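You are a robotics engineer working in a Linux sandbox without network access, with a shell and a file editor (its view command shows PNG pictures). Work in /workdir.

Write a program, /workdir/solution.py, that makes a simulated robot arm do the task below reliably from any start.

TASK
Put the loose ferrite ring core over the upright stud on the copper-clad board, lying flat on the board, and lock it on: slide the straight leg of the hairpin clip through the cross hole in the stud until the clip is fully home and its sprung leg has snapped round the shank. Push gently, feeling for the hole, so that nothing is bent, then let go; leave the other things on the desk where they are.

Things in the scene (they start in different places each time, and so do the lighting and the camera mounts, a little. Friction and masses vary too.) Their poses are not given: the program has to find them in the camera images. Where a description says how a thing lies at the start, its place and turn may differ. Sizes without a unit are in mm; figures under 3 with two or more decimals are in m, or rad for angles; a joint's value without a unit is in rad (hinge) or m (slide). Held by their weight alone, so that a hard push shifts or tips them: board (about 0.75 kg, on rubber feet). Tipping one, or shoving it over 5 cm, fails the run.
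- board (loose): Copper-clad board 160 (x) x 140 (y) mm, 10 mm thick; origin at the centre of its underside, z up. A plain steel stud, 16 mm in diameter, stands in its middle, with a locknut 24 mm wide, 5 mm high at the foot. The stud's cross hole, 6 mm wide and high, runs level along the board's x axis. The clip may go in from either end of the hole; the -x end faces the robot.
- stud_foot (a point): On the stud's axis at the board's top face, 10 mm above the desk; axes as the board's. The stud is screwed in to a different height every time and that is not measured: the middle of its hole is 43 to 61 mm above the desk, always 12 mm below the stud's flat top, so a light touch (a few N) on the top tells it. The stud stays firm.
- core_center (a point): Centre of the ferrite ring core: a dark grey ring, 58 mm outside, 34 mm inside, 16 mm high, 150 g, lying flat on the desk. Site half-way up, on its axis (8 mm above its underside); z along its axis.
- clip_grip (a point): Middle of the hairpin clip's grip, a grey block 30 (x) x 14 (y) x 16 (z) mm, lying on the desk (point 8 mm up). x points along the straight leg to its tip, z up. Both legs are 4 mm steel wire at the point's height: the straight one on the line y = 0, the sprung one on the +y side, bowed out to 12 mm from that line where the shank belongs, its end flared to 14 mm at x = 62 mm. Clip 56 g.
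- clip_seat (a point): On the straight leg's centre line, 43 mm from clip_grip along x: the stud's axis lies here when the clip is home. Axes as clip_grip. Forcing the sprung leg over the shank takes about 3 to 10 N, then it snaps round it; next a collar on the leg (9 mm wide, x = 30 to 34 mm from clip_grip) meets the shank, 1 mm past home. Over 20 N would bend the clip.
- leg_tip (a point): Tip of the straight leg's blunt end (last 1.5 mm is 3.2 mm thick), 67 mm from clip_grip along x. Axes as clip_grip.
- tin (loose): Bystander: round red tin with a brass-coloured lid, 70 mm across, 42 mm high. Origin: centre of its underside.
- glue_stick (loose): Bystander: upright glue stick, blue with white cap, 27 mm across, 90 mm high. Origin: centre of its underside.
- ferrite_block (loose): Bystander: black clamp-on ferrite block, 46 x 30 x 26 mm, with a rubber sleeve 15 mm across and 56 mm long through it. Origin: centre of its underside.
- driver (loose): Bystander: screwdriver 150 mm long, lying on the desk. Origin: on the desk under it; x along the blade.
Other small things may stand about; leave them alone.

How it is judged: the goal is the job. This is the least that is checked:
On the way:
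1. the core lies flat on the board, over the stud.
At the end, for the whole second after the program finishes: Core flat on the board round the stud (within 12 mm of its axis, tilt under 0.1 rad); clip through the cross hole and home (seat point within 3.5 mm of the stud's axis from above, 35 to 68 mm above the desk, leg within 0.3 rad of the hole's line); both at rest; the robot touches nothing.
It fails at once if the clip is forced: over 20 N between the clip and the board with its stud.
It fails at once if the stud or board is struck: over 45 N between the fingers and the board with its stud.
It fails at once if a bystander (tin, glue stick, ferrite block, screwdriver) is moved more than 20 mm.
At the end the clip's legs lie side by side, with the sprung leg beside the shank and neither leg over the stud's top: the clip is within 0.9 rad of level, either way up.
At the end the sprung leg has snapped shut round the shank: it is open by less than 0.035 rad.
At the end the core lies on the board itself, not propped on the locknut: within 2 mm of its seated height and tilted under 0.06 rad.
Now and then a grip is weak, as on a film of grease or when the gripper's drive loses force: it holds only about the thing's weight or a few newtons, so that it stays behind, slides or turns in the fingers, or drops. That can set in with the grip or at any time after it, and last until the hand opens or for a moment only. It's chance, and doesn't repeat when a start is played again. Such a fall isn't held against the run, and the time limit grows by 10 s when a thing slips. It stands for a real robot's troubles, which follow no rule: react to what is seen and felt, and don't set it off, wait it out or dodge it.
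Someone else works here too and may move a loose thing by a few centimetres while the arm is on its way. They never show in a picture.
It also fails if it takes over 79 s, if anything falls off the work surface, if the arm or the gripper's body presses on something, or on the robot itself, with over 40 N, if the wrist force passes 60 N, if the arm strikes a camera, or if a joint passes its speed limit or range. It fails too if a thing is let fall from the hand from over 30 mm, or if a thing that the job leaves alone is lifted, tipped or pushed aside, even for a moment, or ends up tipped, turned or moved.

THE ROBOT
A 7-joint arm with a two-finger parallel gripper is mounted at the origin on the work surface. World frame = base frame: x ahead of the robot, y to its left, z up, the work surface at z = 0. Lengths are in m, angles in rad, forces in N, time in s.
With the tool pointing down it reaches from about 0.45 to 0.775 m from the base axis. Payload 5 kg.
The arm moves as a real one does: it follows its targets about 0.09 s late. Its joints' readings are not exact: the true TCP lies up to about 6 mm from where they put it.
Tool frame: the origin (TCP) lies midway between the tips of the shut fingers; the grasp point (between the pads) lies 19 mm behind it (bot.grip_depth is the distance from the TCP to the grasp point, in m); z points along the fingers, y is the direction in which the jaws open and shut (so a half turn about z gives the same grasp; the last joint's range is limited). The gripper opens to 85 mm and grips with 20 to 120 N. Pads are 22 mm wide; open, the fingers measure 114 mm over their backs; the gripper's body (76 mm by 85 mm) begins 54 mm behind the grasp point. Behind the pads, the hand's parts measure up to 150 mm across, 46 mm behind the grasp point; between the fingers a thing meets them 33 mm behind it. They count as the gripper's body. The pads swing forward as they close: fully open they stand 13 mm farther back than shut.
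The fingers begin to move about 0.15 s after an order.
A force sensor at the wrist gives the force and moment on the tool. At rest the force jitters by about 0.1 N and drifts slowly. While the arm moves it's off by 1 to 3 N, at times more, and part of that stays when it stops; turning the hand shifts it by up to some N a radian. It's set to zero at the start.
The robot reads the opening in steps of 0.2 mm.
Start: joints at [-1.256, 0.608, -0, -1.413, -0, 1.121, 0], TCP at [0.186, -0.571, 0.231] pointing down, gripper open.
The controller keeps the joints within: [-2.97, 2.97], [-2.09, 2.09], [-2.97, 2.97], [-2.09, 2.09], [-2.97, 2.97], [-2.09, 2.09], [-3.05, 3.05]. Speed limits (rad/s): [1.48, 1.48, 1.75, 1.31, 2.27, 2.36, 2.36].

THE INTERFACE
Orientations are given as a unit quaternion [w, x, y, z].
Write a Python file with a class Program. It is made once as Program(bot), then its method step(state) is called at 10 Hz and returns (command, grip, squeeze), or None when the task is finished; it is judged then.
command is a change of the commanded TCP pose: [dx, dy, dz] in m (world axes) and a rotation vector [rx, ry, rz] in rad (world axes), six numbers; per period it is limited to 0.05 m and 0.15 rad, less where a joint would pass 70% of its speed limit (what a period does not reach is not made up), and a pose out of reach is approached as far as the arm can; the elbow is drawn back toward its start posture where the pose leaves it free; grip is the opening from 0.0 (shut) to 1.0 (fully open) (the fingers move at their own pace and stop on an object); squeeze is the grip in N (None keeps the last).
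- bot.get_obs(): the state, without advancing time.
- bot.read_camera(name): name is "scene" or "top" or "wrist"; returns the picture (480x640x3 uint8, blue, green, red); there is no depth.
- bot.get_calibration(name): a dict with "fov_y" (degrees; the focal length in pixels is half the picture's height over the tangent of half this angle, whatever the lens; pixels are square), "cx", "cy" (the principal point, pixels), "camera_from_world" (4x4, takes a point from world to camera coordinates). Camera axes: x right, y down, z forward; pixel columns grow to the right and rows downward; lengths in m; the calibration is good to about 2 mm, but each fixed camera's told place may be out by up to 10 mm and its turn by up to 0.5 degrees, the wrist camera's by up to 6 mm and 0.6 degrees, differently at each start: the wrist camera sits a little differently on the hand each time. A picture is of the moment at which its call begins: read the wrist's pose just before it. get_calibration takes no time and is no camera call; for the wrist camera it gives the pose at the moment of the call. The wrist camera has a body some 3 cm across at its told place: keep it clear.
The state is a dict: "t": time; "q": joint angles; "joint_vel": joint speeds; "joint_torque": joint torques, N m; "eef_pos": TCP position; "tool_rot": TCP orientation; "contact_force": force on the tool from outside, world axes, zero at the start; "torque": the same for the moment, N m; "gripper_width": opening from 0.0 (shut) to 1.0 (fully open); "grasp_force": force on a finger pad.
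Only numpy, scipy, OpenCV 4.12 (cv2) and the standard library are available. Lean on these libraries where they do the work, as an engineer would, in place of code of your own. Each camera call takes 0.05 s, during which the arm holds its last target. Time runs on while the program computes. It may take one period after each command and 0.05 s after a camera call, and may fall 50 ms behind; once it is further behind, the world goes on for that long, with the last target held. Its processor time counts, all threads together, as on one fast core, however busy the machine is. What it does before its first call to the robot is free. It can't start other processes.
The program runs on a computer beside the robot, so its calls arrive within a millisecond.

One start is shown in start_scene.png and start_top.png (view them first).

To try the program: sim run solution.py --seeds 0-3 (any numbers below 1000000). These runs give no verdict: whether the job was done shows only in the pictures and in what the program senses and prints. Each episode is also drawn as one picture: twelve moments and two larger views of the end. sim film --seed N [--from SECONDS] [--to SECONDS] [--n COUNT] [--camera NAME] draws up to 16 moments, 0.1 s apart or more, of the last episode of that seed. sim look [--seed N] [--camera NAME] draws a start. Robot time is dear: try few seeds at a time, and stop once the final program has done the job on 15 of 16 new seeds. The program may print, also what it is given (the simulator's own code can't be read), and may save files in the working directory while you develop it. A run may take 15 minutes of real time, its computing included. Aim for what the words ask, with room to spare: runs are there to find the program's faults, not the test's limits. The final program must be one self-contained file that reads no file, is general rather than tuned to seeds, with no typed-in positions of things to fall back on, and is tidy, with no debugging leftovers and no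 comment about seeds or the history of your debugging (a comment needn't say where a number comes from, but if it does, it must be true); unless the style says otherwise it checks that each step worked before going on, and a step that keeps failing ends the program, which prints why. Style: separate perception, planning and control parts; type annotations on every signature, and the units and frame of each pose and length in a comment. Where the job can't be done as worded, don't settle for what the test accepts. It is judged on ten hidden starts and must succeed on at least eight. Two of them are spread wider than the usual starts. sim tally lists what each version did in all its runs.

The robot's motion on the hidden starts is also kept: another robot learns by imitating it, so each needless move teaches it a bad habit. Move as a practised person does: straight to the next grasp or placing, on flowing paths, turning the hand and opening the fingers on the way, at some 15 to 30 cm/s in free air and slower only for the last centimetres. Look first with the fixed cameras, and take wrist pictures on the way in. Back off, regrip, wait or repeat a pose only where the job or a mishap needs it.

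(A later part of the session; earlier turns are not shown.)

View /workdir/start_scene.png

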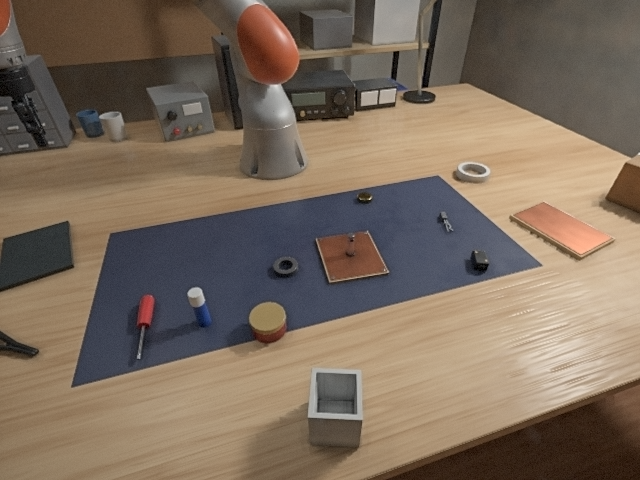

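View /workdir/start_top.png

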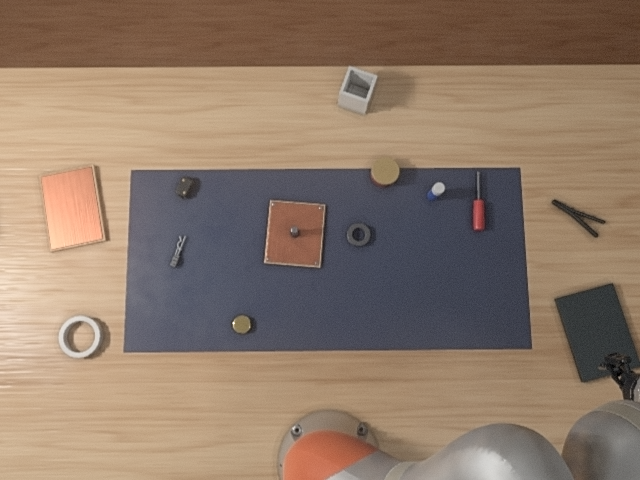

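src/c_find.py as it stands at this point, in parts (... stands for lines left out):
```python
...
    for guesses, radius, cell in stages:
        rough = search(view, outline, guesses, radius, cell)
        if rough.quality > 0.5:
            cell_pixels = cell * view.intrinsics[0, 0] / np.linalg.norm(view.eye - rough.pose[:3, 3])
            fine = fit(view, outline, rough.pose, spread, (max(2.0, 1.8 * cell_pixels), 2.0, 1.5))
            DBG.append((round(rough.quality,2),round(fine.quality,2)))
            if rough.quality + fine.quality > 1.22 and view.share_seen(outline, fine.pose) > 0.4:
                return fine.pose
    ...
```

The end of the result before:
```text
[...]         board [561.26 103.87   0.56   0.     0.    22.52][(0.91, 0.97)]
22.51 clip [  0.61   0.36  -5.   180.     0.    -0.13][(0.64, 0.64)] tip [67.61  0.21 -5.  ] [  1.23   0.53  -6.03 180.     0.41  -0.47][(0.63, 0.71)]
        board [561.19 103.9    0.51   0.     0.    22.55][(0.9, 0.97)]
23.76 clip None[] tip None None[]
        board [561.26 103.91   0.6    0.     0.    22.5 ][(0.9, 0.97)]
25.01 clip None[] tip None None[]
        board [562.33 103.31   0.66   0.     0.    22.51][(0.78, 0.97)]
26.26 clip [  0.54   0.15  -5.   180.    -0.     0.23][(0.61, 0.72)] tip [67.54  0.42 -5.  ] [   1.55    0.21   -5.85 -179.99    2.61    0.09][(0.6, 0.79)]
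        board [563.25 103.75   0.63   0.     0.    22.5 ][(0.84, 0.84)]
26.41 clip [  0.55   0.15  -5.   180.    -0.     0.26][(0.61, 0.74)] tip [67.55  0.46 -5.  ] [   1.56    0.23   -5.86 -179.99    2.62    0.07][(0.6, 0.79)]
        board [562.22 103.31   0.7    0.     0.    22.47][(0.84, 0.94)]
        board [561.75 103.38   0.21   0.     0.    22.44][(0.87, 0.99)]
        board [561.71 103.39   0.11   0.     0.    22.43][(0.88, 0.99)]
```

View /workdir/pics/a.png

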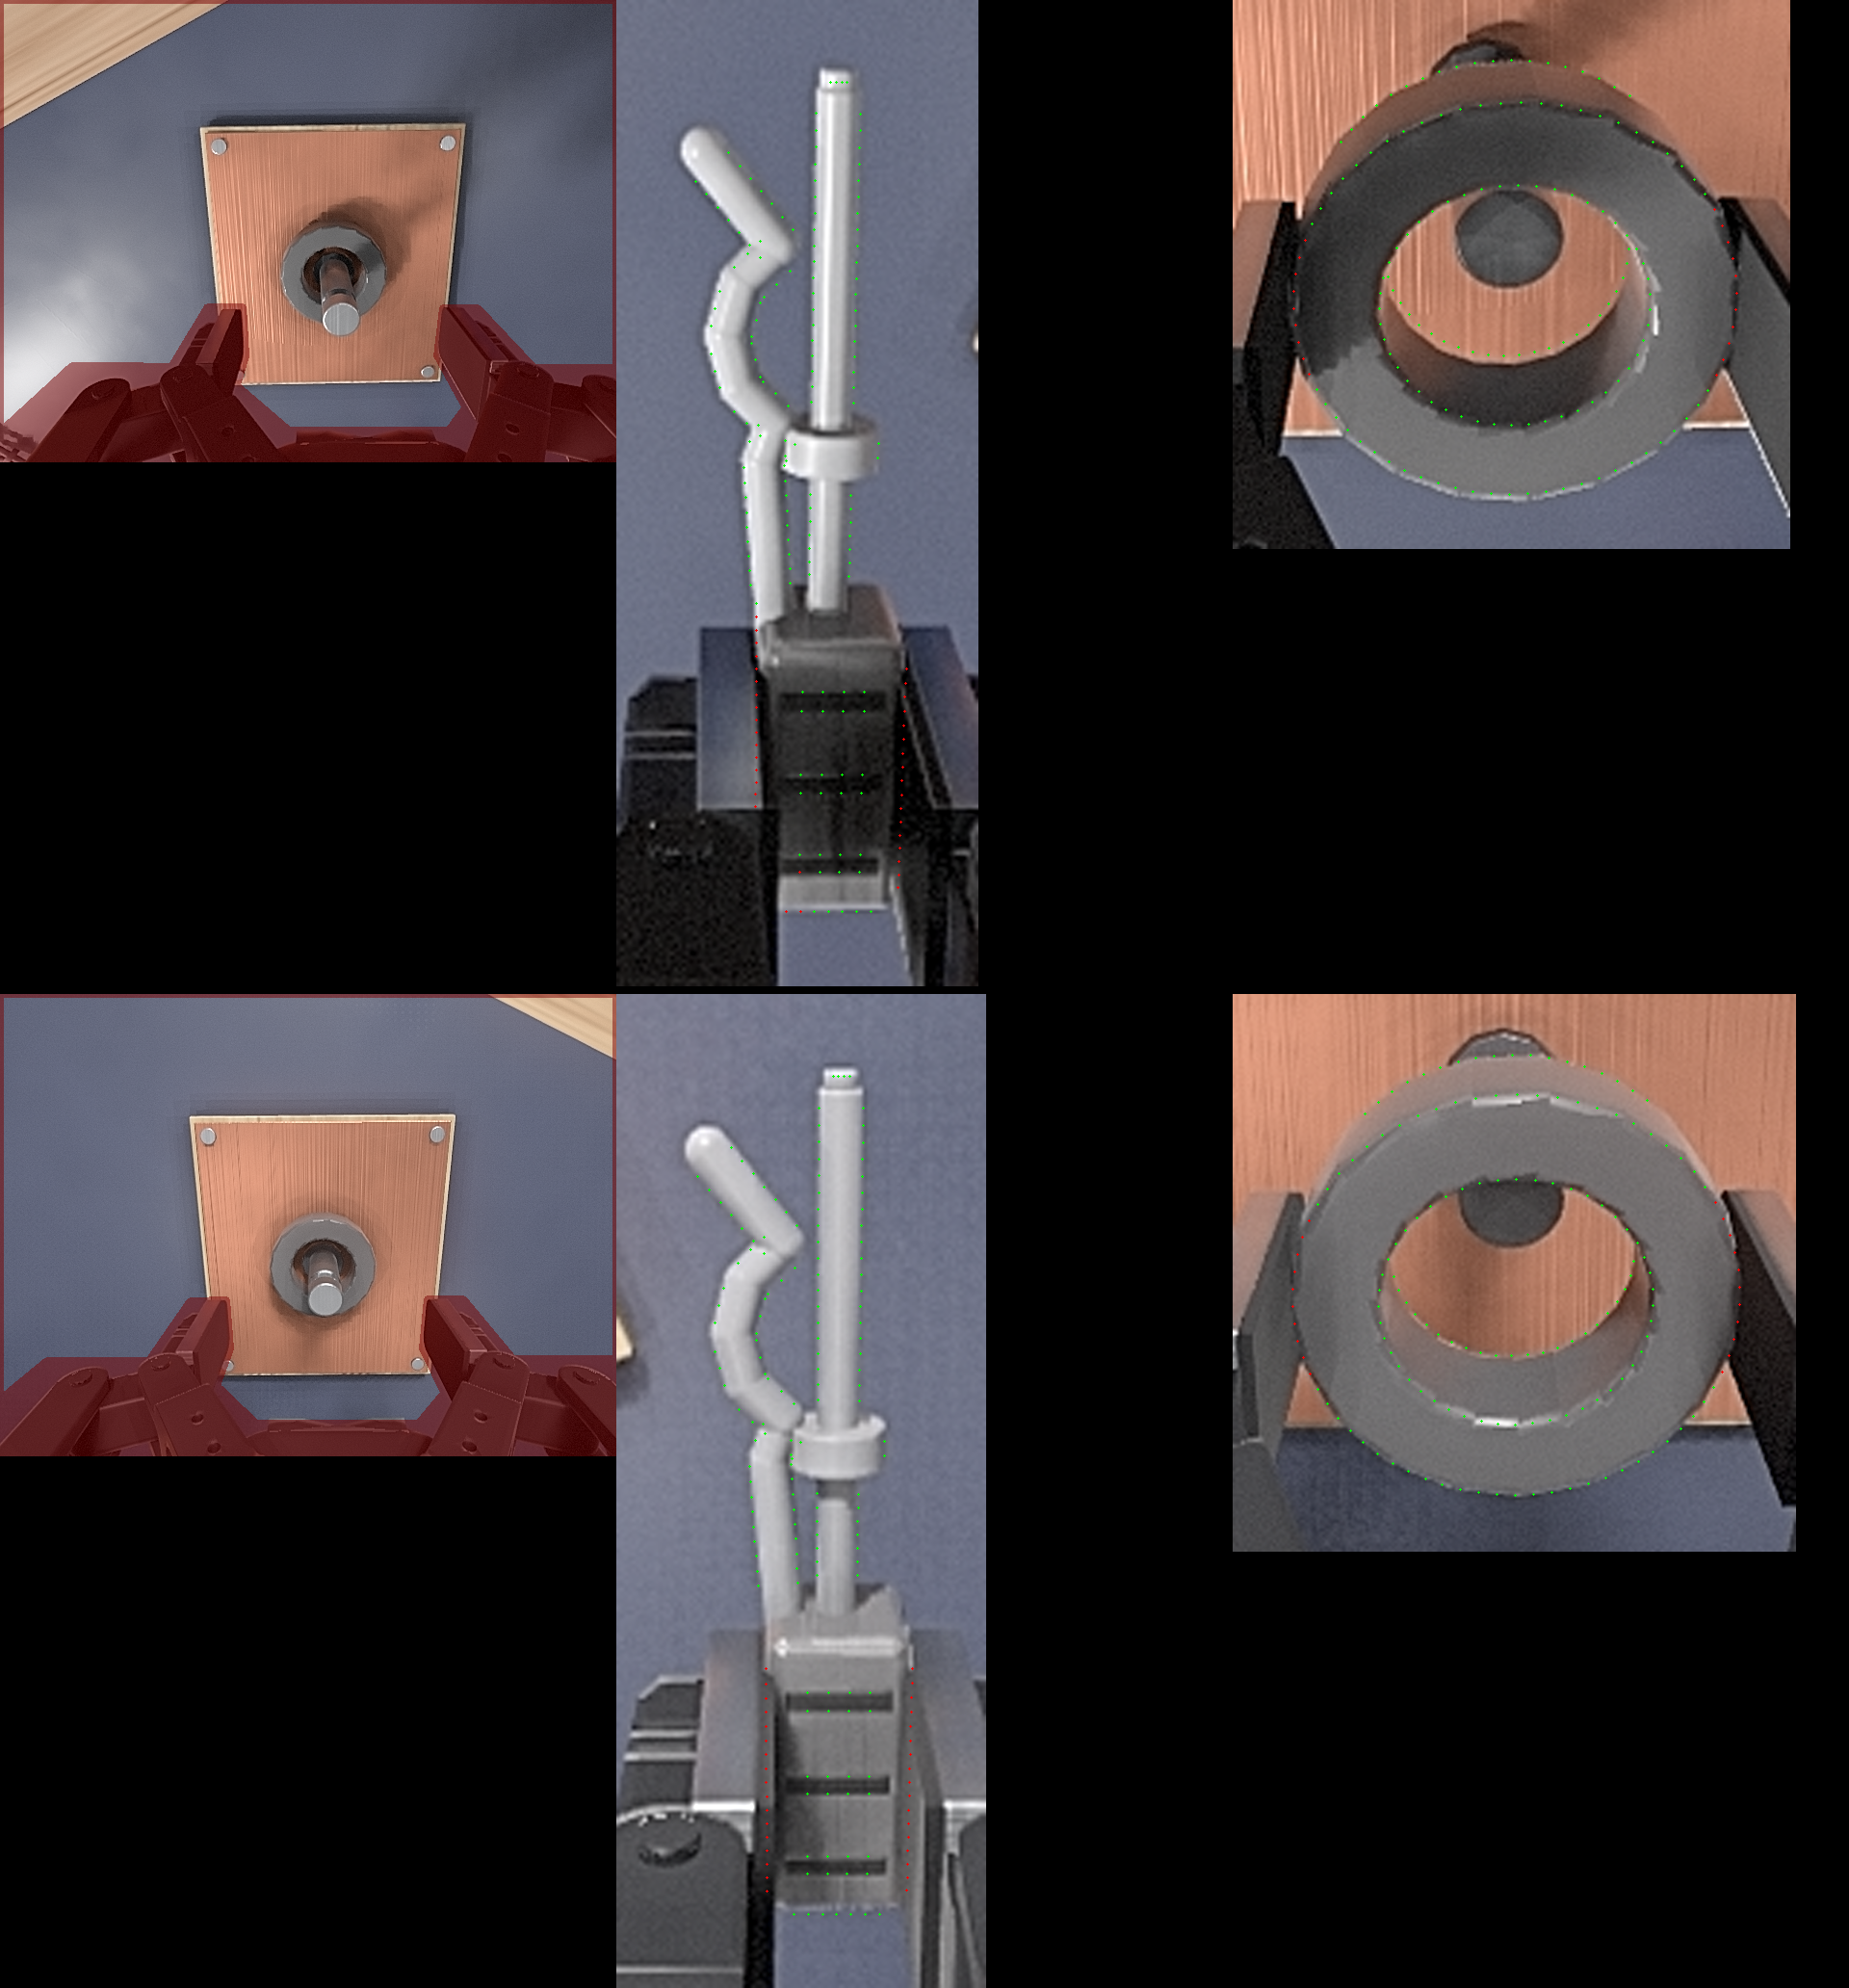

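```bash
cd /workdir; python3 - <<'E'
s=open('src/b_vision.py').read()
a=s.index('@functools.cache\ndef clip_wires');b=s.index('@functools.cache\ndef clip_corners')
s=s[:a]+'''@functools.cache
def clip_wires(sprung: bool) -> tuple[Array, Array]:
    """Edge rows along the centre lines of the clip's round parts, and their radii (m, clip_grip frame)."""
    bends = np.pad(SPRUNG_LEG, ((0, 0), (0, 1))) if sprung else []
    parts = [((18 * MM, 0, 0), (28 * MM, 0, 0), WIRE_RADIUS),
             ((COLLAR_X[0] + 0.5 * MM, 0, 0), (COLLAR_X[1] - 0.5 * MM, 0, 0), COLLAR_RADIUS),
             ((36 * MM, 0, 0), (TIP_X - 2 * MM, 0, 0), WIRE_RADIUS),
             *((start, end, WIRE_RADIUS) for start, end in zip(bends, bends[1:]))]
    rows = [line_edge(start, end, 1.5 * MM) for start, end, _ in parts]
    return np.vstack(rows), np.repeat([radius for _, _, radius in parts], [len(each) for each in rows])


'''+s[b:]
s=s.replace('''    edges = [line_edge((TIP_X, -MM, 0), (TIP_X, MM, 0), 0.5 * MM),
''','''    collar = np.copysign(COLLAR_RADIUS - 0.3 * MM, top)
    edges = [line_edge((TIP_X, -MM, 0), (TIP_X, MM, 0), 0.5 * MM),
             line_edge((COLLAR_X[0], -2.5 * MM, collar), (COLLAR_X[0], 2.5 * MM, collar), MM),
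''').replace("of the clip's tip and grip block","of the clip's tip, collar and block")
s=s.replace('''def clip_outline(eye: Array) -> Array:
    """Legs, collar and grip block of the clip (m, clip_grip frame)."""
    axes, radii = clip_wires()''','''def clip_outline(eye: Array, sprung: bool = True) -> Array:
    """Legs, collar and grip block of the clip (m, clip_grip frame)."""
    axes, radii = clip_wires(sprung)''')
s=s.replace('''@dataclass
class Sighting''','''def rigid_clip_outline(eye: Array) -> Array:
    """The clip without its sprung leg, which the stud may be bending (m, clip_grip frame)."""
    return clip_outline(eye, sprung=False)


@dataclass
class Sighting''')
s=s.replace("""        quality = float((np.abs(result.fun[:-6]) < 0.8).sum() / len(points))""","""        near = max(0.8, 0.4 * MM * view.pixels_per_metre(pose[:3, 3]))
        quality = float((np.abs(result.fun[:-6]) < near).sum() / len(points))""")
s=s.replace('''    def sees(self''','''    def pixels_per_metre(self, point: Array) -> float:
        """The picture's scale at a point (m, view's frame)."""
        return float(self.intrinsics[0, 0] / np.linalg.norm(self.eye - point))

    def sees(self''')
open('src/b_vision.py','w').write(s)
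s=open('src/a_head.py').read()
s=s.replace('SEAT_X =','COLLAR_X = (30 * MM, 34 * MM)\nSEAT_X =')
s=s.replace("UP = np.array([0.0, 0.0, 1.0])","UP = np.array([0.0, 0.0, 1.0])\nJAW_AXIS = np.array([0.0, 1.0, 0.0])     # tool frame")
s=s.replace('CORE_RADIUS =','NUT_PLAY = 5 * MM                        # how far off the axis the core can lie round the locknut\nCORE_RADIUS =')
open('src/a_head.py','w').write(s)

s=open('src/c_find.py').read()
s=s.replace("""            cell_pixels = cell * view.intrinsics[0, 0] / np.linalg.norm(view.eye - rough.pose[:3, 3])
            fine = fit(view, outline, rough.pose, spread, (max(2.0, 1.8 * cell_pixels), 2.0, 1.5))
""","""            first_reach = max(2.5, 1.8 * cell * view.pixels_per_metre(rough.pose[:3, 3]))
            fine = fit(view, outline, rough.pose, spread, (first_reach, 2.0, 1.5))
""").replace("if rough.quality > 0.5:","if rough.quality > 0.45:").replace("> 1.22 and","> 1.2 and")
a=s.index('def locate_in_hand');b=s.index('def tint_of')
s=s[:a]+'''def stud_solid(top: Array, length: float) -> Array:
    """Points (m, world frame) that span the stud from its top down by `length` (m)."""
    return top + np.vstack([circle_edge(STUD_RADIUS, z, 16)[:, :3] for z in (0.0, -length)])


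def locate_in_hand(view: View, outline: Outline, guess: Array) -> Optional[Array]:
    """Pose (m, tool frame) of a thing between the pads, however it has slid on them or turned about the jaw axis."""
    sunk = [shifted(guess, depth * MM * UP) for depth in (0, 5, 10)]
    stages = [(fan(guess, 0.07, 0.07, JAW_AXIS), 3 * MM, 0.7 * MM),
              ([each for pose in sunk for each in fan(pose, 1.5, 0.1, JAW_AXIS)], 12 * MM, MM)]
    return locate(view, outline, stages, [MM, 0.3 * MM, MM, FIXED, 0.02, 0.01])


def locate_held_leg(view: View, guess: Array) -> Optional[Array]:
    """Pose (m, tool frame) of the held clip at the height and pitch of a guess: where its straight leg points."""
    stages = [(fan(guess, 0.008, 0.008), 2 * MM, 0.4 * MM), ([guess], 14 * MM, 0.5 * MM)]
    return locate(view, rigid_clip_outline, stages, [MM, 0.3 * MM, FIXED, FIXED, FIXED, 0.005])


def locate_threaded_clip(view: View, top: Array, board: Array, roll: float) -> Optional[Array]:
    """Pose (m, world frame) of a clip that hangs in the hole of the stud whose top is at `top`, or None."""
    hole = make_pose(top - HOLE_BELOW_TOP * UP, yaw_of(board))
    guesses = [turned(hole, yaw) @ turned(np.eye(4), -sag, JAW_AXIS) @ make_pose((-back, 0, 0), 0.0, roll)
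               for back in (SEAT_X, SEAT_X + 12 * MM) for sag in (0.0, 0.13) for yaw in (0.0, -0.06, 0.06, -0.12, 0.12)]
    view = view.without([stud_solid(top, HOLE_BELOW_TOP - WIRE_RADIUS)])
    pose = locate(view, rigid_clip_outline, [(guesses, 12 * MM, 0.6 * MM)], [MM, MM, 0.3 * MM, FIXED, 0.01, 0.03])
    if pose is None:
        return None
    along, aside, _ = transform(np.linalg.inv(pose), hole[:3, 3])
    return pose if along < TIP_X + 2 * MM and abs(aside) < 3 * MM else None


def hunt(view: View, outline: Outline, centre: Array, level: float, attitudes: Sequence[Array]) -> Optional[Array]:
    """Pose (m, world frame) of a fallen thing near `centre`, on the desk (at height `level`), the board or the core."""
    lying = [shifted(attitude, (*centre[:2], level + HALF_HEIGHT + rise)) for attitude in attitudes
             for rise in (0.0, BOARD_TOP)]
    rough = search(view, outline, lying, 0.15, 1.6 * MM).pose
    rises = level + HALF_HEIGHT - rough[2, 3] + MM * np.arange(0, 31, 5)
    guesses = [each for rise in rises for pose in fan(shifted(rough, rise * UP), 0.05, 0.05)
               for each in fan(pose, 0.3, 0.15, rough[:3, 1])]
    return locate(view, outline, [(guesses, 20 * MM, MM)], [3 * MM] * 3 + [0.02] * 3)


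'''+s[b:]
s=s.replace("""        guesses = [make_pose((0, 0, depth * MM)) for depth in (0, -3, 3, -6, 6)]
        pose = locate(view.within(tool), pads_outline, [(guesses, 12 * MM, 0.5 * MM)], [3 * MM] * 3 + [FIXED, FIXED, 0.006])
""","""        guesses = [make_pose((0, 0, depth * MM)) for depth in (0, -2, 2, -4, 4, -6, 6)]
        pose = locate(view.within(tool), pads_outline, [(guesses, 12 * MM, 0.5 * MM)], [3 * MM] * 3 + [FIXED] * 3)
""")
s=s.replace('''    def __init__(self, view: View, centre: Sequence[float] = (0.3, 0.0), radius: float = 0.72) -> None:
        self.view, self.span = view, round(radius / self.CELL)
        self.centre = np.array([*centre[:2], BOARD_TOP])''','''    def __init__(self, view: View) -> None:
        self.view, self.span = view, round(0.7 / self.CELL)
        self.centre = np.array([0.3, 0.0, BOARD_TOP])   # m, world frame: the plan covers the reach ahead of the robot''')
s=s.replace("The desk as one view shows it from above","The desk as the top camera shows it")
open('src/c_find.py','w').write(s)

s=open('src/d_plan.py').read()
s=s.replace('''    def __init__(self, start: Array, goal: Array, rise: float, drop: float, crest: float = CRUISE_HEIGHT,
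                 drop_speed: float = 0.14, end_speed: float = 0.0) -> None:
        """`rise` and `drop` are the straight parts and `crest` the height of the arc (m); speeds in m/s."""
        first, last = self.polar(start), self.polar(goal)
        lift = np.array([0.0, 0.0, 1.0, 0.0])
        leave, arrive = first + rise * lift, last + drop * lift
''','''    def __init__(self, start: Array, speed: float, goal: Array, drop: float, crest: float = CRUISE_HEIGHT,
                 drop_speed: float = 0.14, end_speed: float = 0.0) -> None:
        """`speed` is how fast the hand is rising; `drop` is the straight end, `crest` the arc's height (m, m/s)."""
        lift = np.array([0.0, 0.0, 1.0, 0.0])
        leave, last = self.polar(start), self.polar(goal)
        arrive = last + drop * lift
''').replace("""np.vstack([np.linspace(first, leave, 20, endpoint=False),
                                                    arc(""","np.vstack([arc(").replace("self.way, self.speed = 0.0, 0.0","self.way, self.speed = 0.0, speed")
s=s.replace("straight up, an arc round the base, straight down","up and round the base in an arc, then straight down")
s=s.replace("5.5 * MM, 45.0)","5.5 * MM, 22.0)")
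s=s.replace('''    width: float ''','''    attitudes: Sequence[Array]   # the ways it may lie after a fall
    width: float ''')
s=s.replace('''CORE = Part("core", core_outline, locate_core, ''','''CORE = Part("core", core_outline, locate_core, [np.eye(4)], ''')
s=s.replace('''CLIP = Part("clip", clip_outline, locate_clip, ''','''CLIP = Part("clip", clip_outline, locate_clip,
            [make_pose((0, 0, 0), yaw, roll) for yaw in np.arange(0, 2 * np.pi, 0.1) for roll in (0.0, np.pi)],
            ''')
s=s.replace('''def clear_yaw''','''def holding_pose(held: Array, point: Any, place: Array, yaw: float) -> Array:
    """TCP pose (m, world frame) that brings a held thing's `point` (m, its frame) to `place` (m, world frame).

    `held` is the thing's pose in the tool frame; its x axis is turned to `yaw` (rad).
    """
    tool = hand_down(place, yaw + yaw_of(held))
    return shifted(tool, place - transform(tool @ held, point))


def hook_path() -> Array:
    """Places of the leg's tip, one per period, from the stud's top round its edge to the mouth of the hole.

    Rows are the distance along the hole and the height (m), from the middle of the stud's top.
    """
    mouth = -STUD_RADIUS - 2.5 * MM
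    corners = np.array([(TOUCH_AHEAD, WIRE_RADIUS), (-8 * MM, 6 * MM), (-17 * MM, 5 * MM), (-13 * MM, -6 * MM),
                        (mouth - 2 * MM, -HOLE_BELOW_TOP), (mouth, -HOLE_BELOW_TOP)])
    return BPoly(corners[:, None], [0, 1])(np.linspace(0, 1, 9)[1:])


def push_speed(depth: float) -> float:
    """Speed (m/s) of the push with the tip `depth` (m) past the stud's axis: slow at the mouth and near home."""
    return float(np.interp(depth, MM * np.array([-5.5, -3, 19, 23]), [0.008, 0.02, 0.02, 0.008]))


def clear_yaw''')
s=s.replace("WRIST_RANGE =","TOUCH_AHEAD = -3 * MM    # m: the leg's tip from the stud's axis when it touches the top\nHOME = TIP_X - SEAT_X    # m: the leg's tip past the stud's axis when the clip is home\nWRIST_RANGE =")
open('src/d_plan.py','w').write(s)

s=open('src/e_control.py').read()
s=s.replace('''        self.opening = FULL''','''        self.last_change = np.zeros(6)     # m and rad, world axes
        self.opening = FULL''')
s=s.replace('''        self.target = pose
''','''        self.target, self.last_change = pose, change
''')
s=s.replace('''    def send(''','''    @property
    def rising(self) -> float:
        """How fast (m/s) the hand is being moved up."""
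        return max(0.0, float(self.last_change[2]) / PERIOD)

    def send(''')
a=s.index('    def feel');b=s.index('    def grip')
s=s[:a]+'''    def lift(self, height: float) -> Steps:
        """Move straight up past a height (m, world frame), and leave the hand rising."""
        while self.target[2, 3] < height:
            speed = min(self.rising + 0.06, 0.2)
            yield from self.send(shifted(self.target, UP * speed * PERIOD))

    def halt(self) -> Steps:
        """Brake from whatever motion is going on."""
        while np.linalg.norm(self.last_change[:3]) > 8 * MM:
            yield from self.send(nudged(self.target, 0.45 * self.last_change))
        self.last_change = np.zeros(6)

    def ease_off(self) -> Steps:
        """Stop pressing: take the place the hand has reached as its target."""
        yield from self.send(shifted(self.target, self.pose[:3, 3] - self.target[:3, 3]))
        self.last_change = np.zeros(6)

    def feel(self, direction: Array, distance: float, speed: float, threshold: float) -> Steps:
        """Creep along a direction (world axes) for up to `distance` (m) at `speed` (m/s).

        Gives the resisting force (N) as soon as it passes `threshold`, or None if it never does.
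        """
        free = [-self.force @ direction]
        for _ in range(int(np.ceil(distance / (speed * PERIOD)))):
            yield from self.send(shifted(self.target, direction * speed * PERIOD))
            resistance = -self.force @ direction - np.median(free[-7:])
            if resistance > threshold:
                return float(resistance)
            free.append(-self.force @ direction)
        return None

'''+s[b:]
s=s.replace("""        yield from self.stay(2)
        for _ in range(12):
            before = self.width
            yield from self.stay()
            if before - self.width < 0.8 * MM and self.width < part.opening - 3 * MM:
                break""","""        for _ in range(15):
            before = self.width
            yield from self.stay()
            if before - self.width < 3 * MM and self.width < part.opening - 8 * MM:
                break""")
s=s.replace("""    def stay(self, periods: int = 1) -> Steps:
        \"\"\"Hold still.\"\"\"
        for _ in range(periods):
            yield from self.send(self.target)""","""    def stay(self) -> Steps:
        \"\"\"Hold still for one period.\"\"\"
        yield from self.send(self.target)""")
s=s.replace("part.width + 6 * MM","part.width + 3 * MM")
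open('src/e_control.py','w').write(s)
E
cat > src/f_task.py <<'E'
# ======================================================================================
# The task
# ======================================================================================

ATTEMPTS = 5
BUMP_FORCE = 14.0          # N: in free air this means a collision
PUSH_LIMIT = 13.0          # N: well short of what bends the clip
LEG_STIFFNESS = 4000.0     # N/m: give of the held leg at its tip
ABOVE_STUD = STUD_TOP_RANGE[1] + 5 * MM   # m: fingertips at this height clear any stud

# A look takes a wrist view and the TCP's pose (m, world frame), and gives a corrected goal if it saw one.
Look = Callable[[View, Array], Optional[Array]]


class GiveUp(Exception):
    """The job cannot be finished."""


class Job:
    """The steps of the task, each checked before the next. Poses and points are in m, world frame."""

    def __init__(self, bot: Any) -> None:
        self.cameras = Cameras(bot)
        self.arm = Arm(bot.get_obs())
        self.board = np.eye(4)
        self.stud_heights: list[float] = []       # m, of its top above the board's underside, as seen
        self.stud_top = np.zeros(3)
        self.clutter = np.zeros((0, 2))
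        self.lying: dict[str, Array] = {}         # where each part was last seen lying
        self.free_spot: dict[str, Array] = {}     # TCP pose at which each part was first picked up
        self.held = np.eye(4)                     # the held part's pose, tool frame
        self.gripped = np.eye(4)                  # the same, when the fingers closed
        self.clip_roll = 0.0                      # rad: 0 if the clip is the right way up, else pi
        self.threaded: Optional[Array] = None     # the clip's pose while it hangs in the hole

    def run(self) -> Steps:
        """The whole job."""
        self.survey()
        yield from self.persist(CORE, self.seat_core)
        yield from self.persist(CLIP, self.lock_clip)
        print("Done: the core is seated and the clip is home.")

    def persist(self, part: Part, step: Callable[[], Steps]) -> Steps:
        """Do a step, and after each mishap find the part afresh and try again."""
        for attempt in range(1, ATTEMPTS + 1):
            try:
                yield from step()
                return
            except Mishap as mishap:
                print(f"{self.arm.state['t']:.1f} s: {mishap}")
                if attempt == ATTEMPTS:
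                    raise GiveUp(f"{ATTEMPTS} tries with the {part.name} failed, the last because {mishap}")
            yield from self.recover(part)

    # ---- looking ----

    def survey(self) -> None:
        """Find everything with the top camera, and the wrist camera's true place."""
        for _ in range(3):
            survey = Survey(self.cameras.take("top"))
            found = {"board": survey.board(), CORE.name: survey.core(), CLIP.name: survey.clip()}
            missing = [name for name, pose in found.items() if pose is None]
            if not missing:
                break
        else:
            raise GiveUp(f"the top camera does not show the {' or the '.join(missing)}")
        self.board, self.lying, self.clutter = found.pop("board"), found, survey.clutter()
        if not any(self.cameras.calibrate_wrist() for _ in range(3)):
            print("The wrist camera does not show the pads; going by its told place.")

    def see_board(self, view: View) -> bool:
        """Update the board and its stud from a wrist view; says whether they were seen."""
        board = locate_board(view, self.board) if view.share_seen(board_outline, self.board) > 0.4 else None
        if board is None:
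            return False
        height = measure_stud(view, board)
        self.stud_heights += [] if height is None else [height]
        self.board = board
        self.stud_top = transform(board, UP * np.median(self.stud_heights or [STUD_TOP_RANGE[1]]))
        return True

    def see_held(self, view: View, tool: Array, part: Part) -> View:
        """Check that the held part has not slipped; gives the view less what the part hides."""
        held = locate_in_hand(view.within(tool), part.outline, self.held)
        if held is None and part is CLIP:
            self.held = turned(self.gripped, -np.pi / 2, JAW_AXIS)   # out of sight, so it may hang straight down
            raise Mishap("the clip is no longer where it was in the fingers")
        if held is not None:
            slip = change_between(self.gripped, held)
            if np.linalg.norm(slip[:3]) > part.slide_limit or abs(slip[4]) > part.turn_limit:
                self.held = held
                raise Mishap(f"the {part.name} has slid or turned in the fingers")
            if part is CORE:
                self.held = held
        if part is CLIP:
            self.see_leg(view, tool)
        return view.without([view.edges(part.outline, tool @ self.held)[0]])

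    def see_leg(self, view: View, tool: Array) -> None:
        """Update where the held clip's straight leg points."""
        held = locate_held_leg(view.within(tool), self.held)
        self.held = self.held if held is None else held

    def see_stud(self, view: View, radius: float = 5 * MM) -> bool:
        """Update the stud's place from above, within `radius` (m); says whether it was seen."""
        top = locate_stud(view, self.stud_top, radius)
        self.stud_top = self.stud_top if top is None else top
        return top is not None

    def see_core_on_board(self, view: View) -> Optional[Array]:
        """The core's pose if it is round the stud."""
        view = view.without([stud_solid(self.stud_top, self.stud_top[2] - self.board[2, 3] - BOARD_TOP)])
        return locate_core(view, shifted(self.board, UP * (BOARD_TOP + HALF_HEIGHT)), 14 * MM)

    def is_seated(self, core: Array) -> bool:
        """Whether a core at this pose lies round the locknut, and so flat on the board."""
        return bool(np.linalg.norm(core[:2, 3] - self.board[:2, 3]) < NUT_PLAY + 0.5 * MM)

    # ---- moving ----

    def travel(self, trip: Trip, look: Optional[Look] = None, gate: float = 0.0, sought: str = "") -> Steps:
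        """Follow a trip, looking on the way; its last `gate` (m) is entered only on a fresh sighting."""
        arm, cleared, misses, since_look = self.arm, look is None, 0, 3
        while not trip.done:
            last_call = not cleared and trip.remaining < gate + 0.035
            if last_call or (not cleared and since_look >= 3 and (arm.holding or trip.remaining < gate + 0.2)):
                goal, since_look = look(*self.cameras.wrist()), 0
                if goal is not None:
                    trip.aim(goal)
                cleared = last_call and goal is not None
                misses += last_call and goal is None
                if misses > 2:
                    raise Mishap(f"the {sought} is not where it was")
            since_look += 1
            astray = trip.unsettled > 4 * MM and trip.remaining < gate + 2 * trip.unsettled
            yield from arm.send(trip.advance(wait=astray or (last_call and not cleared)))
            if np.linalg.norm(arm.force) > BUMP_FORCE:
                yield from arm.ease_off()
                raise Mishap("the hand bumped into something")

    def pick(self, part: Part) -> Steps:
        """Go to a lying part, grip it and start to lift it."""
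        arm, yaw = self.arm, None
        if part is CORE:
            place = self.lying[part.name][:3, 3]
            local = transform(np.linalg.inv(self.board), np.pad(self.clutter, ((0, 0), (0, 1))))[:, :2]
            off_board = (np.abs(local) > np.add(BOARD_HALF, 15 * MM)).any(axis=1)
            obstacles = np.vstack([self.clutter[off_board], self.board[:2, 3]])
            yaw = clear_yaw(place, bearing(place) + wrap(yaw_of(self.board) - bearing(place)) / 2, obstacles)

        def goal() -> Array:
            pose = self.lying[part.name]
            return grasp_pose(part, pose, yaw_of(pose) if yaw is None else yaw)

        def look(view: View, tool: Array) -> Optional[Array]:
            pose = part.locate(view, self.lying[part.name])
            if pose is None:
                return None
            self.lying[part.name] = pose
            return goal()

        arm.opening = part.opening
        yield from self.travel(Trip(arm.target, arm.rising, goal(), drop=0.05), look, 0.035, part.name)
        yield from arm.grip(part)
        self.free_spot.setdefault(part.name, arm.target)
        lying = self.lying[part.name]
        if part is CLIP:
            self.clip_roll = 0.0 if lying[2, 2] > 0 else np.pi
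        along, _, depth = transform(np.linalg.inv(arm.target), lying[:3, 3])
        self.held = self.gripped = make_pose((along, 0.0, depth), 0.0, np.pi + (self.clip_roll if part is CLIP else 0.0))
        yield from arm.lift(arm.target[2, 3] + 0.025)

    # ---- the core ----

    def seat_core(self) -> Steps:
        """Fetch the core, lower it over the stud and let go."""
        arm = self.arm
        if self.is_seated(self.lying[CORE.name]):
            return
        yield from self.pick(CORE)
        desk = self.lying[CORE.name][2, 3] - HALF_HEIGHT

        def goal() -> Array:
            level = self.board[2, 3] if abs(desk - self.board[2, 3]) > 4 * MM else desk
            hover = BOARD_TOP + HALF_HEIGHT + 2.5 * MM + CORE_RADIUS * np.sin(tilt_of(self.held))
            return holding_pose(self.held, (0, 0, 0), np.append(self.board[:2, 3], level + hover), yaw_of(self.board))

        def look(view: View, tool: Array) -> Optional[Array]:
            return goal() if self.see_board(self.see_held(view, tool, CORE)) else None

        trip = Trip(arm.target, arm.rising, goal(), drop=0.075, drop_speed=0.12)
        yield from self.travel(trip, look, 0.068, "board")
        yield from arm.feel(-UP, 4 * MM, 0.004, 2.5)
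        yield from arm.ease_off()
        yield from arm.release(CORE)
        yield from arm.lift(ABOVE_STUD - pad_setback(CORE.opening) + 5 * MM)
        view, _ = self.cameras.wrist()
        self.see_board(view)
        core = self.see_core_on_board(view)
        if core is None or not self.is_seated(core):
            raise Mishap("the core does not lie flat round the stud")

    # ---- the clip ----

    def tip_at(self, ahead: float, above: float, aside: float = 0.0) -> Array:
        """TCP pose with the leg along the hole and its tip at these offsets (m, board axes) from the stud's top."""
        place = self.stud_top + self.board[:3, :3] @ (ahead, aside, above)
        return holding_pose(self.held, (TIP_X, 0, 0), place, yaw_of(self.board))

    def depth(self, clip: Array) -> float:
        """How far (m) the tip of a clip at this pose is past the stud's axis."""
        return float((transform(clip, (TIP_X, 0, 0)) - self.stud_top) @ self.board[:3, 0])

    def lock_clip(self) -> Steps:
        """Fetch the clip, thread it, push it home, let go and check it."""
        arm = self.arm
        if self.threaded is None:
            yield from self.pick(CLIP)
            yield from self.touch_stud()
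            yield from self.find_hole()
            yield from self.push_home()
            yield from arm.release(CLIP)
            if self.held[0, 3] < self.gripped[0, 3] - 6 * MM and self.depth(arm.pose @ self.held) < HOME - MM:
                print(f"{arm.state['t']:.1f} s: the clip slides in the fingers; pushing it from behind")
                self.threaded = arm.pose @ self.held
                yield from self.nudge_home()
        elif self.depth(self.threaded) < HOME - 2 * MM:
            yield from self.nudge_home()
        else:
            return
        yield from arm.slide(shifted(arm.target, UP * 0.045), 0.11)
        view, _ = self.cameras.wrist()
        self.see_stud(view)
        clip = locate_threaded_clip(view, self.stud_top, self.board, self.clip_roll)
        if clip is None or self.depth(clip) < HOME - 2 * MM:
            raise Mishap("the clip is not seen to be home")

    def touch_stud(self) -> Steps:
        """Carry the clip to the stud and rest the end of its leg on the top, which gives the hole's height."""
        arm, margin = self.arm, 4.5 * MM

        def look(view: View, tool: Array) -> Optional[Array]:
            view = self.see_held(view, tool, CLIP)
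            return self.tip_at(TOUCH_AHEAD, WIRE_RADIUS + margin) if self.see_board(view) else None

        trip = Trip(arm.target, arm.rising, self.tip_at(TOUCH_AHEAD, WIRE_RADIUS + margin), drop=0.012, drop_speed=0.06)
        yield from self.travel(trip, look, 0.003, "board")
        lowest = self.board[2, 3] + STUD_TOP_RANGE[0] - 5 * MM
        force = None
        while force is None:
            force = yield from arm.feel(-UP, 2 * margin, 0.006, 1.6)
            if force is None:
                self.see_held(*self.cameras.wrist(), CLIP)
                if transform(arm.pose @ self.held, (TIP_X, 0, 0))[2] < lowest:
                    raise Mishap("the leg did not meet the stud's top")
        self.stud_top[2] = transform(arm.pose @ self.held, (TIP_X, 0, 0))[2] - WIRE_RADIUS + force / LEG_STIFFNESS

    def find_hole(self) -> Steps:
        """Bring the tip down in front of the stud, and feel for the hole until the leg is in."""
        arm, along, path = self.arm, self.board[:3, 0], hook_path()
        for index, (ahead, above) in enumerate(path):
            if index in (1, len(path) - 2):
                view, tool = self.cameras.wrist()
                self.see_stud(self.see_held(view, tool, CLIP))
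            yield from arm.send(self.tip_at(ahead, above))
        mouth = path[-1][0]
        for above, aside in 1.3 * MM * np.array([(0, 0), (1, 0), (-1, 0), (0, 1), (0, -1), (2, 0), (-2, 0)]):
            if above or aside:
                yield from arm.slide(self.tip_at(mouth, above - HOLE_BELOW_TOP, aside), 0.02)
            if (yield from arm.feel(along, -mouth - 4.5 * MM, push_speed(mouth), 2.2)) is None:
                return
            yield from arm.slide(shifted(arm.target, -2.5 * MM * along), 0.02)
            view, tool = self.cameras.wrist()
            self.see_stud(self.see_held(view, tool, CLIP))
        raise Mishap("the leg did not find the hole")

    def push_home(self) -> Steps:
        """Push the threaded clip on, yielding sideways, until it is home or has slid far in the fingers."""
        arm, axes, start, free = self.arm, self.board[:3, :3], self.stud_top.copy(), self.arm.force
        since_look = 0
        while self.held[0, 3] > self.gripped[0, 3] - 6 * MM:
            depth = self.depth(arm.target @ self.held)
            arrived = depth > HOME + 0.4 * MM
            if arrived or (depth > 8 * MM and since_look >= 4):
                view, tool = self.cameras.wrist()
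                self.see_stud(view, 10 * MM)
                self.see_leg(view.without([stud_solid(self.stud_top, HOLE_BELOW_TOP)]), tool)
                depth, since_look = self.depth(arm.target @ self.held), 0
                if arrived and depth > HOME - 0.3 * MM:
                    return
            force = (arm.force - free) @ axes
            if depth > HOME - 0.5 * MM and -force[0] > 4.0:   # the collar is on the shank
                yield from arm.ease_off()
                return
            if np.linalg.norm(force) > PUSH_LIMIT or np.linalg.norm(self.stud_top - start) > 0.025:
                yield from arm.slide(shifted(arm.target, -(depth + STUD_RADIUS + 4 * MM) * axes[:, 0]), 0.03)
                raise Mishap("the clip will not go in")
            forward = min(push_speed(depth) * PERIOD, max(HOME + 0.5 * MM - depth, 0.0))
            give = np.clip(0.06 * MM * (force[1:] - np.clip(force[1:], -0.8, 0.8)), -0.25 * MM, 0.25 * MM)
            since_look += 1
            yield from arm.send(shifted(arm.target, axes @ (forward, *give)))

    def nudge_home(self) -> Steps:
        """Push a clip that hangs in the hole home from behind, with the fingers shut."""
        arm, along, gap = self.arm, self.board[:3, 0], 5 * MM
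        to_go, self.threaded = HOME - self.depth(self.threaded), None
        back = SEAT_X + to_go + BLOCK_HALF[0] + PAD_HALF_WIDTH + gap
        behind = hand_down(self.stud_top - back * along - UP * (HOLE_BELOW_TOP + 13 * MM), yaw_of(self.board))
        if arm.target[2, 3] > self.stud_top[2]:
            arm.opening = 0.0
            yield from self.travel(Trip(arm.target, arm.rising, behind, drop=0.035))
        else:
            yield from arm.slide(behind, 0.08)
            arm.opening = 0.0
            for _ in range(4):
                yield from arm.stay()
        free = arm.force
        for _ in range(round((gap + to_go + MM) / (1.2 * MM))):
            yield from arm.send(shifted(arm.target, 1.2 * MM * along))
            if np.linalg.norm(arm.force - free) > PUSH_LIMIT - 3:
                break
        yield from arm.slide(shifted(arm.target, -4 * MM * along), 0.03)
        arm.opening = CLIP.opening

    # ---- after a mishap ----

    def recover(self, part: Part) -> Steps:
        """Lay the part down if it is still held, then find where it is."""
        arm = self.arm
        try:
            if not arm.holding:
                arm.opening = part.opening
            yield from arm.halt()
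            if arm.holding:
                yield from self.lay_down(part)
        except Mishap as mishap:
            print(f"{arm.state['t']:.1f} s: {mishap}")
            arm.holding, arm.opening = None, part.opening
            yield from arm.halt()
        yield from self.find_again(part)

    def lay_down(self, part: Part) -> Steps:
        """Take a part that sits badly in the fingers back to its free spot, and lay it flat there."""
        arm, spot = self.arm, self.free_spot[part.name]
        lowest = transform(self.held, part.outline(UP)[:, :3])[:, 2].max()
        hang = max(0.0, lowest - (HALF_HEIGHT + self.gripped[2, 3]))   # m below where its underside was
        drag = 0.6 * hang * spot[:3, 0] if part is CLIP else np.zeros(3)   # drawing back folds the legs flat
        over = shifted(spot, drag + UP * (hang + 6 * MM))
        if np.linalg.norm(arm.target[:2, 3] - spot[:2, 3]) > 0.03:
            yield from arm.lift(ABOVE_STUD + hang)
        yield from self.travel(Trip(arm.target, arm.rising, over, drop=0.02, crest=CRUISE_HEIGHT + hang))
        arm.squeeze = 20.0
        way = spot[:3, 3] + 2.5 * MM * UP - over[:3, 3]
        yield from arm.feel(unit(way), float(np.linalg.norm(way)) - 2 * MM, 0.03, 9.0)
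        yield from arm.ease_off()
        yield from arm.release(part)

    def find_again(self, part: Part) -> Steps:
        """Look for a part from over where the hand is, then from higher up, then with the top camera."""
        arm, place = self.arm, self.arm.target[:3, 3].copy()
        for height in (ABOVE_STUD + 10 * MM, 0.2):
            if arm.target[2, 3] < height:
                yield from arm.slide(hand_down(np.append(place[:2], height), yaw_of(arm.target)), 0.15)
            yield from arm.stay()
            view, _ = self.cameras.wrist()
            if self.see_fallen(view, part, place):
                return
        aside = transform(make_pose((0, 0, 0), -np.copysign(0.7, bearing(place))), arm.target[:3, 3])
        yield from self.travel(Trip(arm.target, 0.0, hand_down(aside, bearing(aside)), drop=0.0))
        survey = Survey(self.cameras.take("top"))
        pose, board = survey.core() if part is CORE else survey.clip((0.0, np.pi)), survey.board()
        if pose is None:
            raise GiveUp(f"the {part.name} cannot be found")
        self.lying[part.name] = pose
        if board is not None and np.linalg.norm(board[:2, 3] - self.board[:2, 3]) > 0.03:
            self.stud_top, self.board = self.stud_top + board[:3, 3] - self.board[:3, 3], board

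    def see_fallen(self, view: View, part: Part, place: Array) -> bool:
        """Look for a part near a place, on the stud or off it; says whether it was found."""
        pose, self.threaded = None, None
        if self.see_board(view):
            if part is CORE:
                pose = self.see_core_on_board(view)
            elif self.see_stud(view):
                pose = self.threaded = locate_threaded_clip(view, self.stud_top, self.board, self.clip_roll)
        if pose is None:
            pose = hunt(view, part.outline, place, self.board[2, 3], part.attitudes)
        if pose is not None:
            self.lying[part.name] = pose
        return pose is not None


class Program:
    """Runs the job one period at a time."""

    def __init__(self, bot: Any) -> None:
        self.job = Job(bot)
        self.steps = self.job.run()

    def step(self, state: dict[str, Any]) -> Optional[Command]:
        """The next command, or None when the job is finished or given up."""
        self.job.arm.state = state
        try:
            return next(self.steps, None)
        except GiveUp as reason:
            print(f"Stopped: {reason}.")
            return None
E
python3 - <<'E'
s=open('/workdir/src/d_plan.py').read()
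a=s.index('@dataclass(frozen');b=s.index('def bearing')
s=s[:a]+'''@dataclass(frozen=True)
class Part:
    """A thing to be picked up, and how."""
    name: str
    outline: Outline
    locate: Callable[[View, Array], Optional[Array]]
    attitudes: Sequence[Array]   # the ways it may lie after a fall, as poses at the world's origin
    width: float                 # m, between the pads
    opening: float               # m, of the hand on its way in
    tip_height: float            # m, of the fingertips above the thing's underside
    squeeze: float               # N
    slide_limit: float           # m it may slide in the fingers before it needs a new grip
    turn_limit: float            # rad, likewise


# The core is held high up, which leaves room for the stud under the palm.
CORE = Part("core", core_outline, locate_core, [np.eye(4)], width=2 * CORE_RADIUS, opening=78 * MM,
            tip_height=5.5 * MM, squeeze=22.0, slide_limit=7 * MM, turn_limit=0.25)
CLIP = Part("clip", clip_outline, locate_clip,
            [make_pose((0, 0, 0), yaw, roll) for yaw in np.arange(0, 2 * np.pi, 0.1) for roll in (0.0, np.pi)],
            width=2 * BLOCK_HALF[1], opening=34 * MM, tip_height=3 * MM, squeeze=70.0,
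            slide_limit=5 * MM, turn_limit=0.085)


'''+s[b:]
open('/workdir/src/d_plan.py','w').write(s)
E
cat >> dev/tail.py <<'E'

def _trace(name,show):
    f=globals()[name]
    def g(*a,**k):
        DBG.clear();r=f(*a,**k);print('   %.2f'%_J[0].arm.state['t'],name[7:] if name.startswith('locate') else name,None if r is None else show(r),DBG);return r
    globals()[name]=g
_J=[]
_i=Job.__init__
def _init(s,b): _i(s,b);_J[:]=[s]
Job.__init__=_init
if VERBOSE:
    for _n in('locate_core','locate_clip','locate_board','locate_in_hand','locate_held_leg','locate_threaded_clip','hunt'): _trace(_n,desc)
    _trace('locate_stud',lambda p:p*1e3);_trace('measure_stud',lambda h:round(h*1e3,1))
    object.__setattr__(CORE,'locate',locate_core);object.__setattr__(CLIP,'locate',locate_clip)
_f=Arm.feel
def _feel(s,d,dist,v,th):
    p=s.target[:3,3].copy();r=yield from _f(s,d,dist,v,th);print('  %.2f feel'%s.state['t'],d,'went %.1f of %.1f'%((s.pose[:3,3]-p)@d*1e3,dist*1e3),r and round(r,1));return r
Arm.feel=_feel
_ph=Job.push_home
def _push(s):
    t0=s.stud_top.copy();f0=s.arm.force;F=[]
    for c in _ph(s):
        yield c;F.append((s.arm.force-f0)@s.board[:3,:3])
    F=np.array(F);print('  %.2f push: F min'%s.arm.state['t'],F.min(0),'max',F.max(0),'stud moved',(s.stud_top-t0)@s.board[:3,:3]*1e3,'depth %.1f'%(s.depth(s.arm.pose@s.held)*1e3),'held',desc(s.held),'top %.1f'%(t0[2]*1e3),np.array(s.stud_heights)*1e3)
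Job.push_home=_push
_lt=locate_threaded_clip
def locate_threaded_clip(v,top,b,r):
    DBG.clear();p=_lt(v,top,b,r);print('  threaded',None if p is None else 'depth %.1f'%(_J[0].depth(p)*1e3),DBG);return p
_sc=Job.see_core_on_board
def _scb(s,v):
    DBG.clear();p=_sc(s,v);print('  core on board',None if p is None else desc(np.linalg.inv(s.board)@p)[:3],DBG,'mount',desc(s.cameras.mount_error)[:3]);return p
Job.see_core_on_board=_scb
E
cat > dev/probe.py <<'E'
_g=Arm.grip
def _grip(s,part):
    p=s.target;yield from s.stay();yield from s.stay()
    extra=pad_setback(part.opening)-pad_setback(part.width)
    yield from s.slide(shifted(p,-UP*extra),.03)
    r=yield from _f(s,-UP,.011,.003,2.5)
    print('PROBE',part.name,'tips were %.2f above desk, planned %.1f'%((p[2,3]-s.pose[2,3]-extra)*1e3,part.tip_height*1e3),'desk z %.2f'%((s.pose[2,3]+pad_setback(part.opening))*1e3),r)
    yield from s.slide(p,.03);yield from _g(s,part)
Arm.grip=_grip
E
cat > dev/build.sh <<'E'
cd /workdir; cat src/[a-f]_*.py > dev/full.py; grep -v DBG dev/full.py > solution.py
(cat dev/full.py; echo "VERBOSE=${V:-0}"; cat dev/tail.py "$@") > dev/logged.py
E
V=1 sh dev/build.sh dev/probe.py; sim run dev/logged.py --seeds 0,2,3
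```

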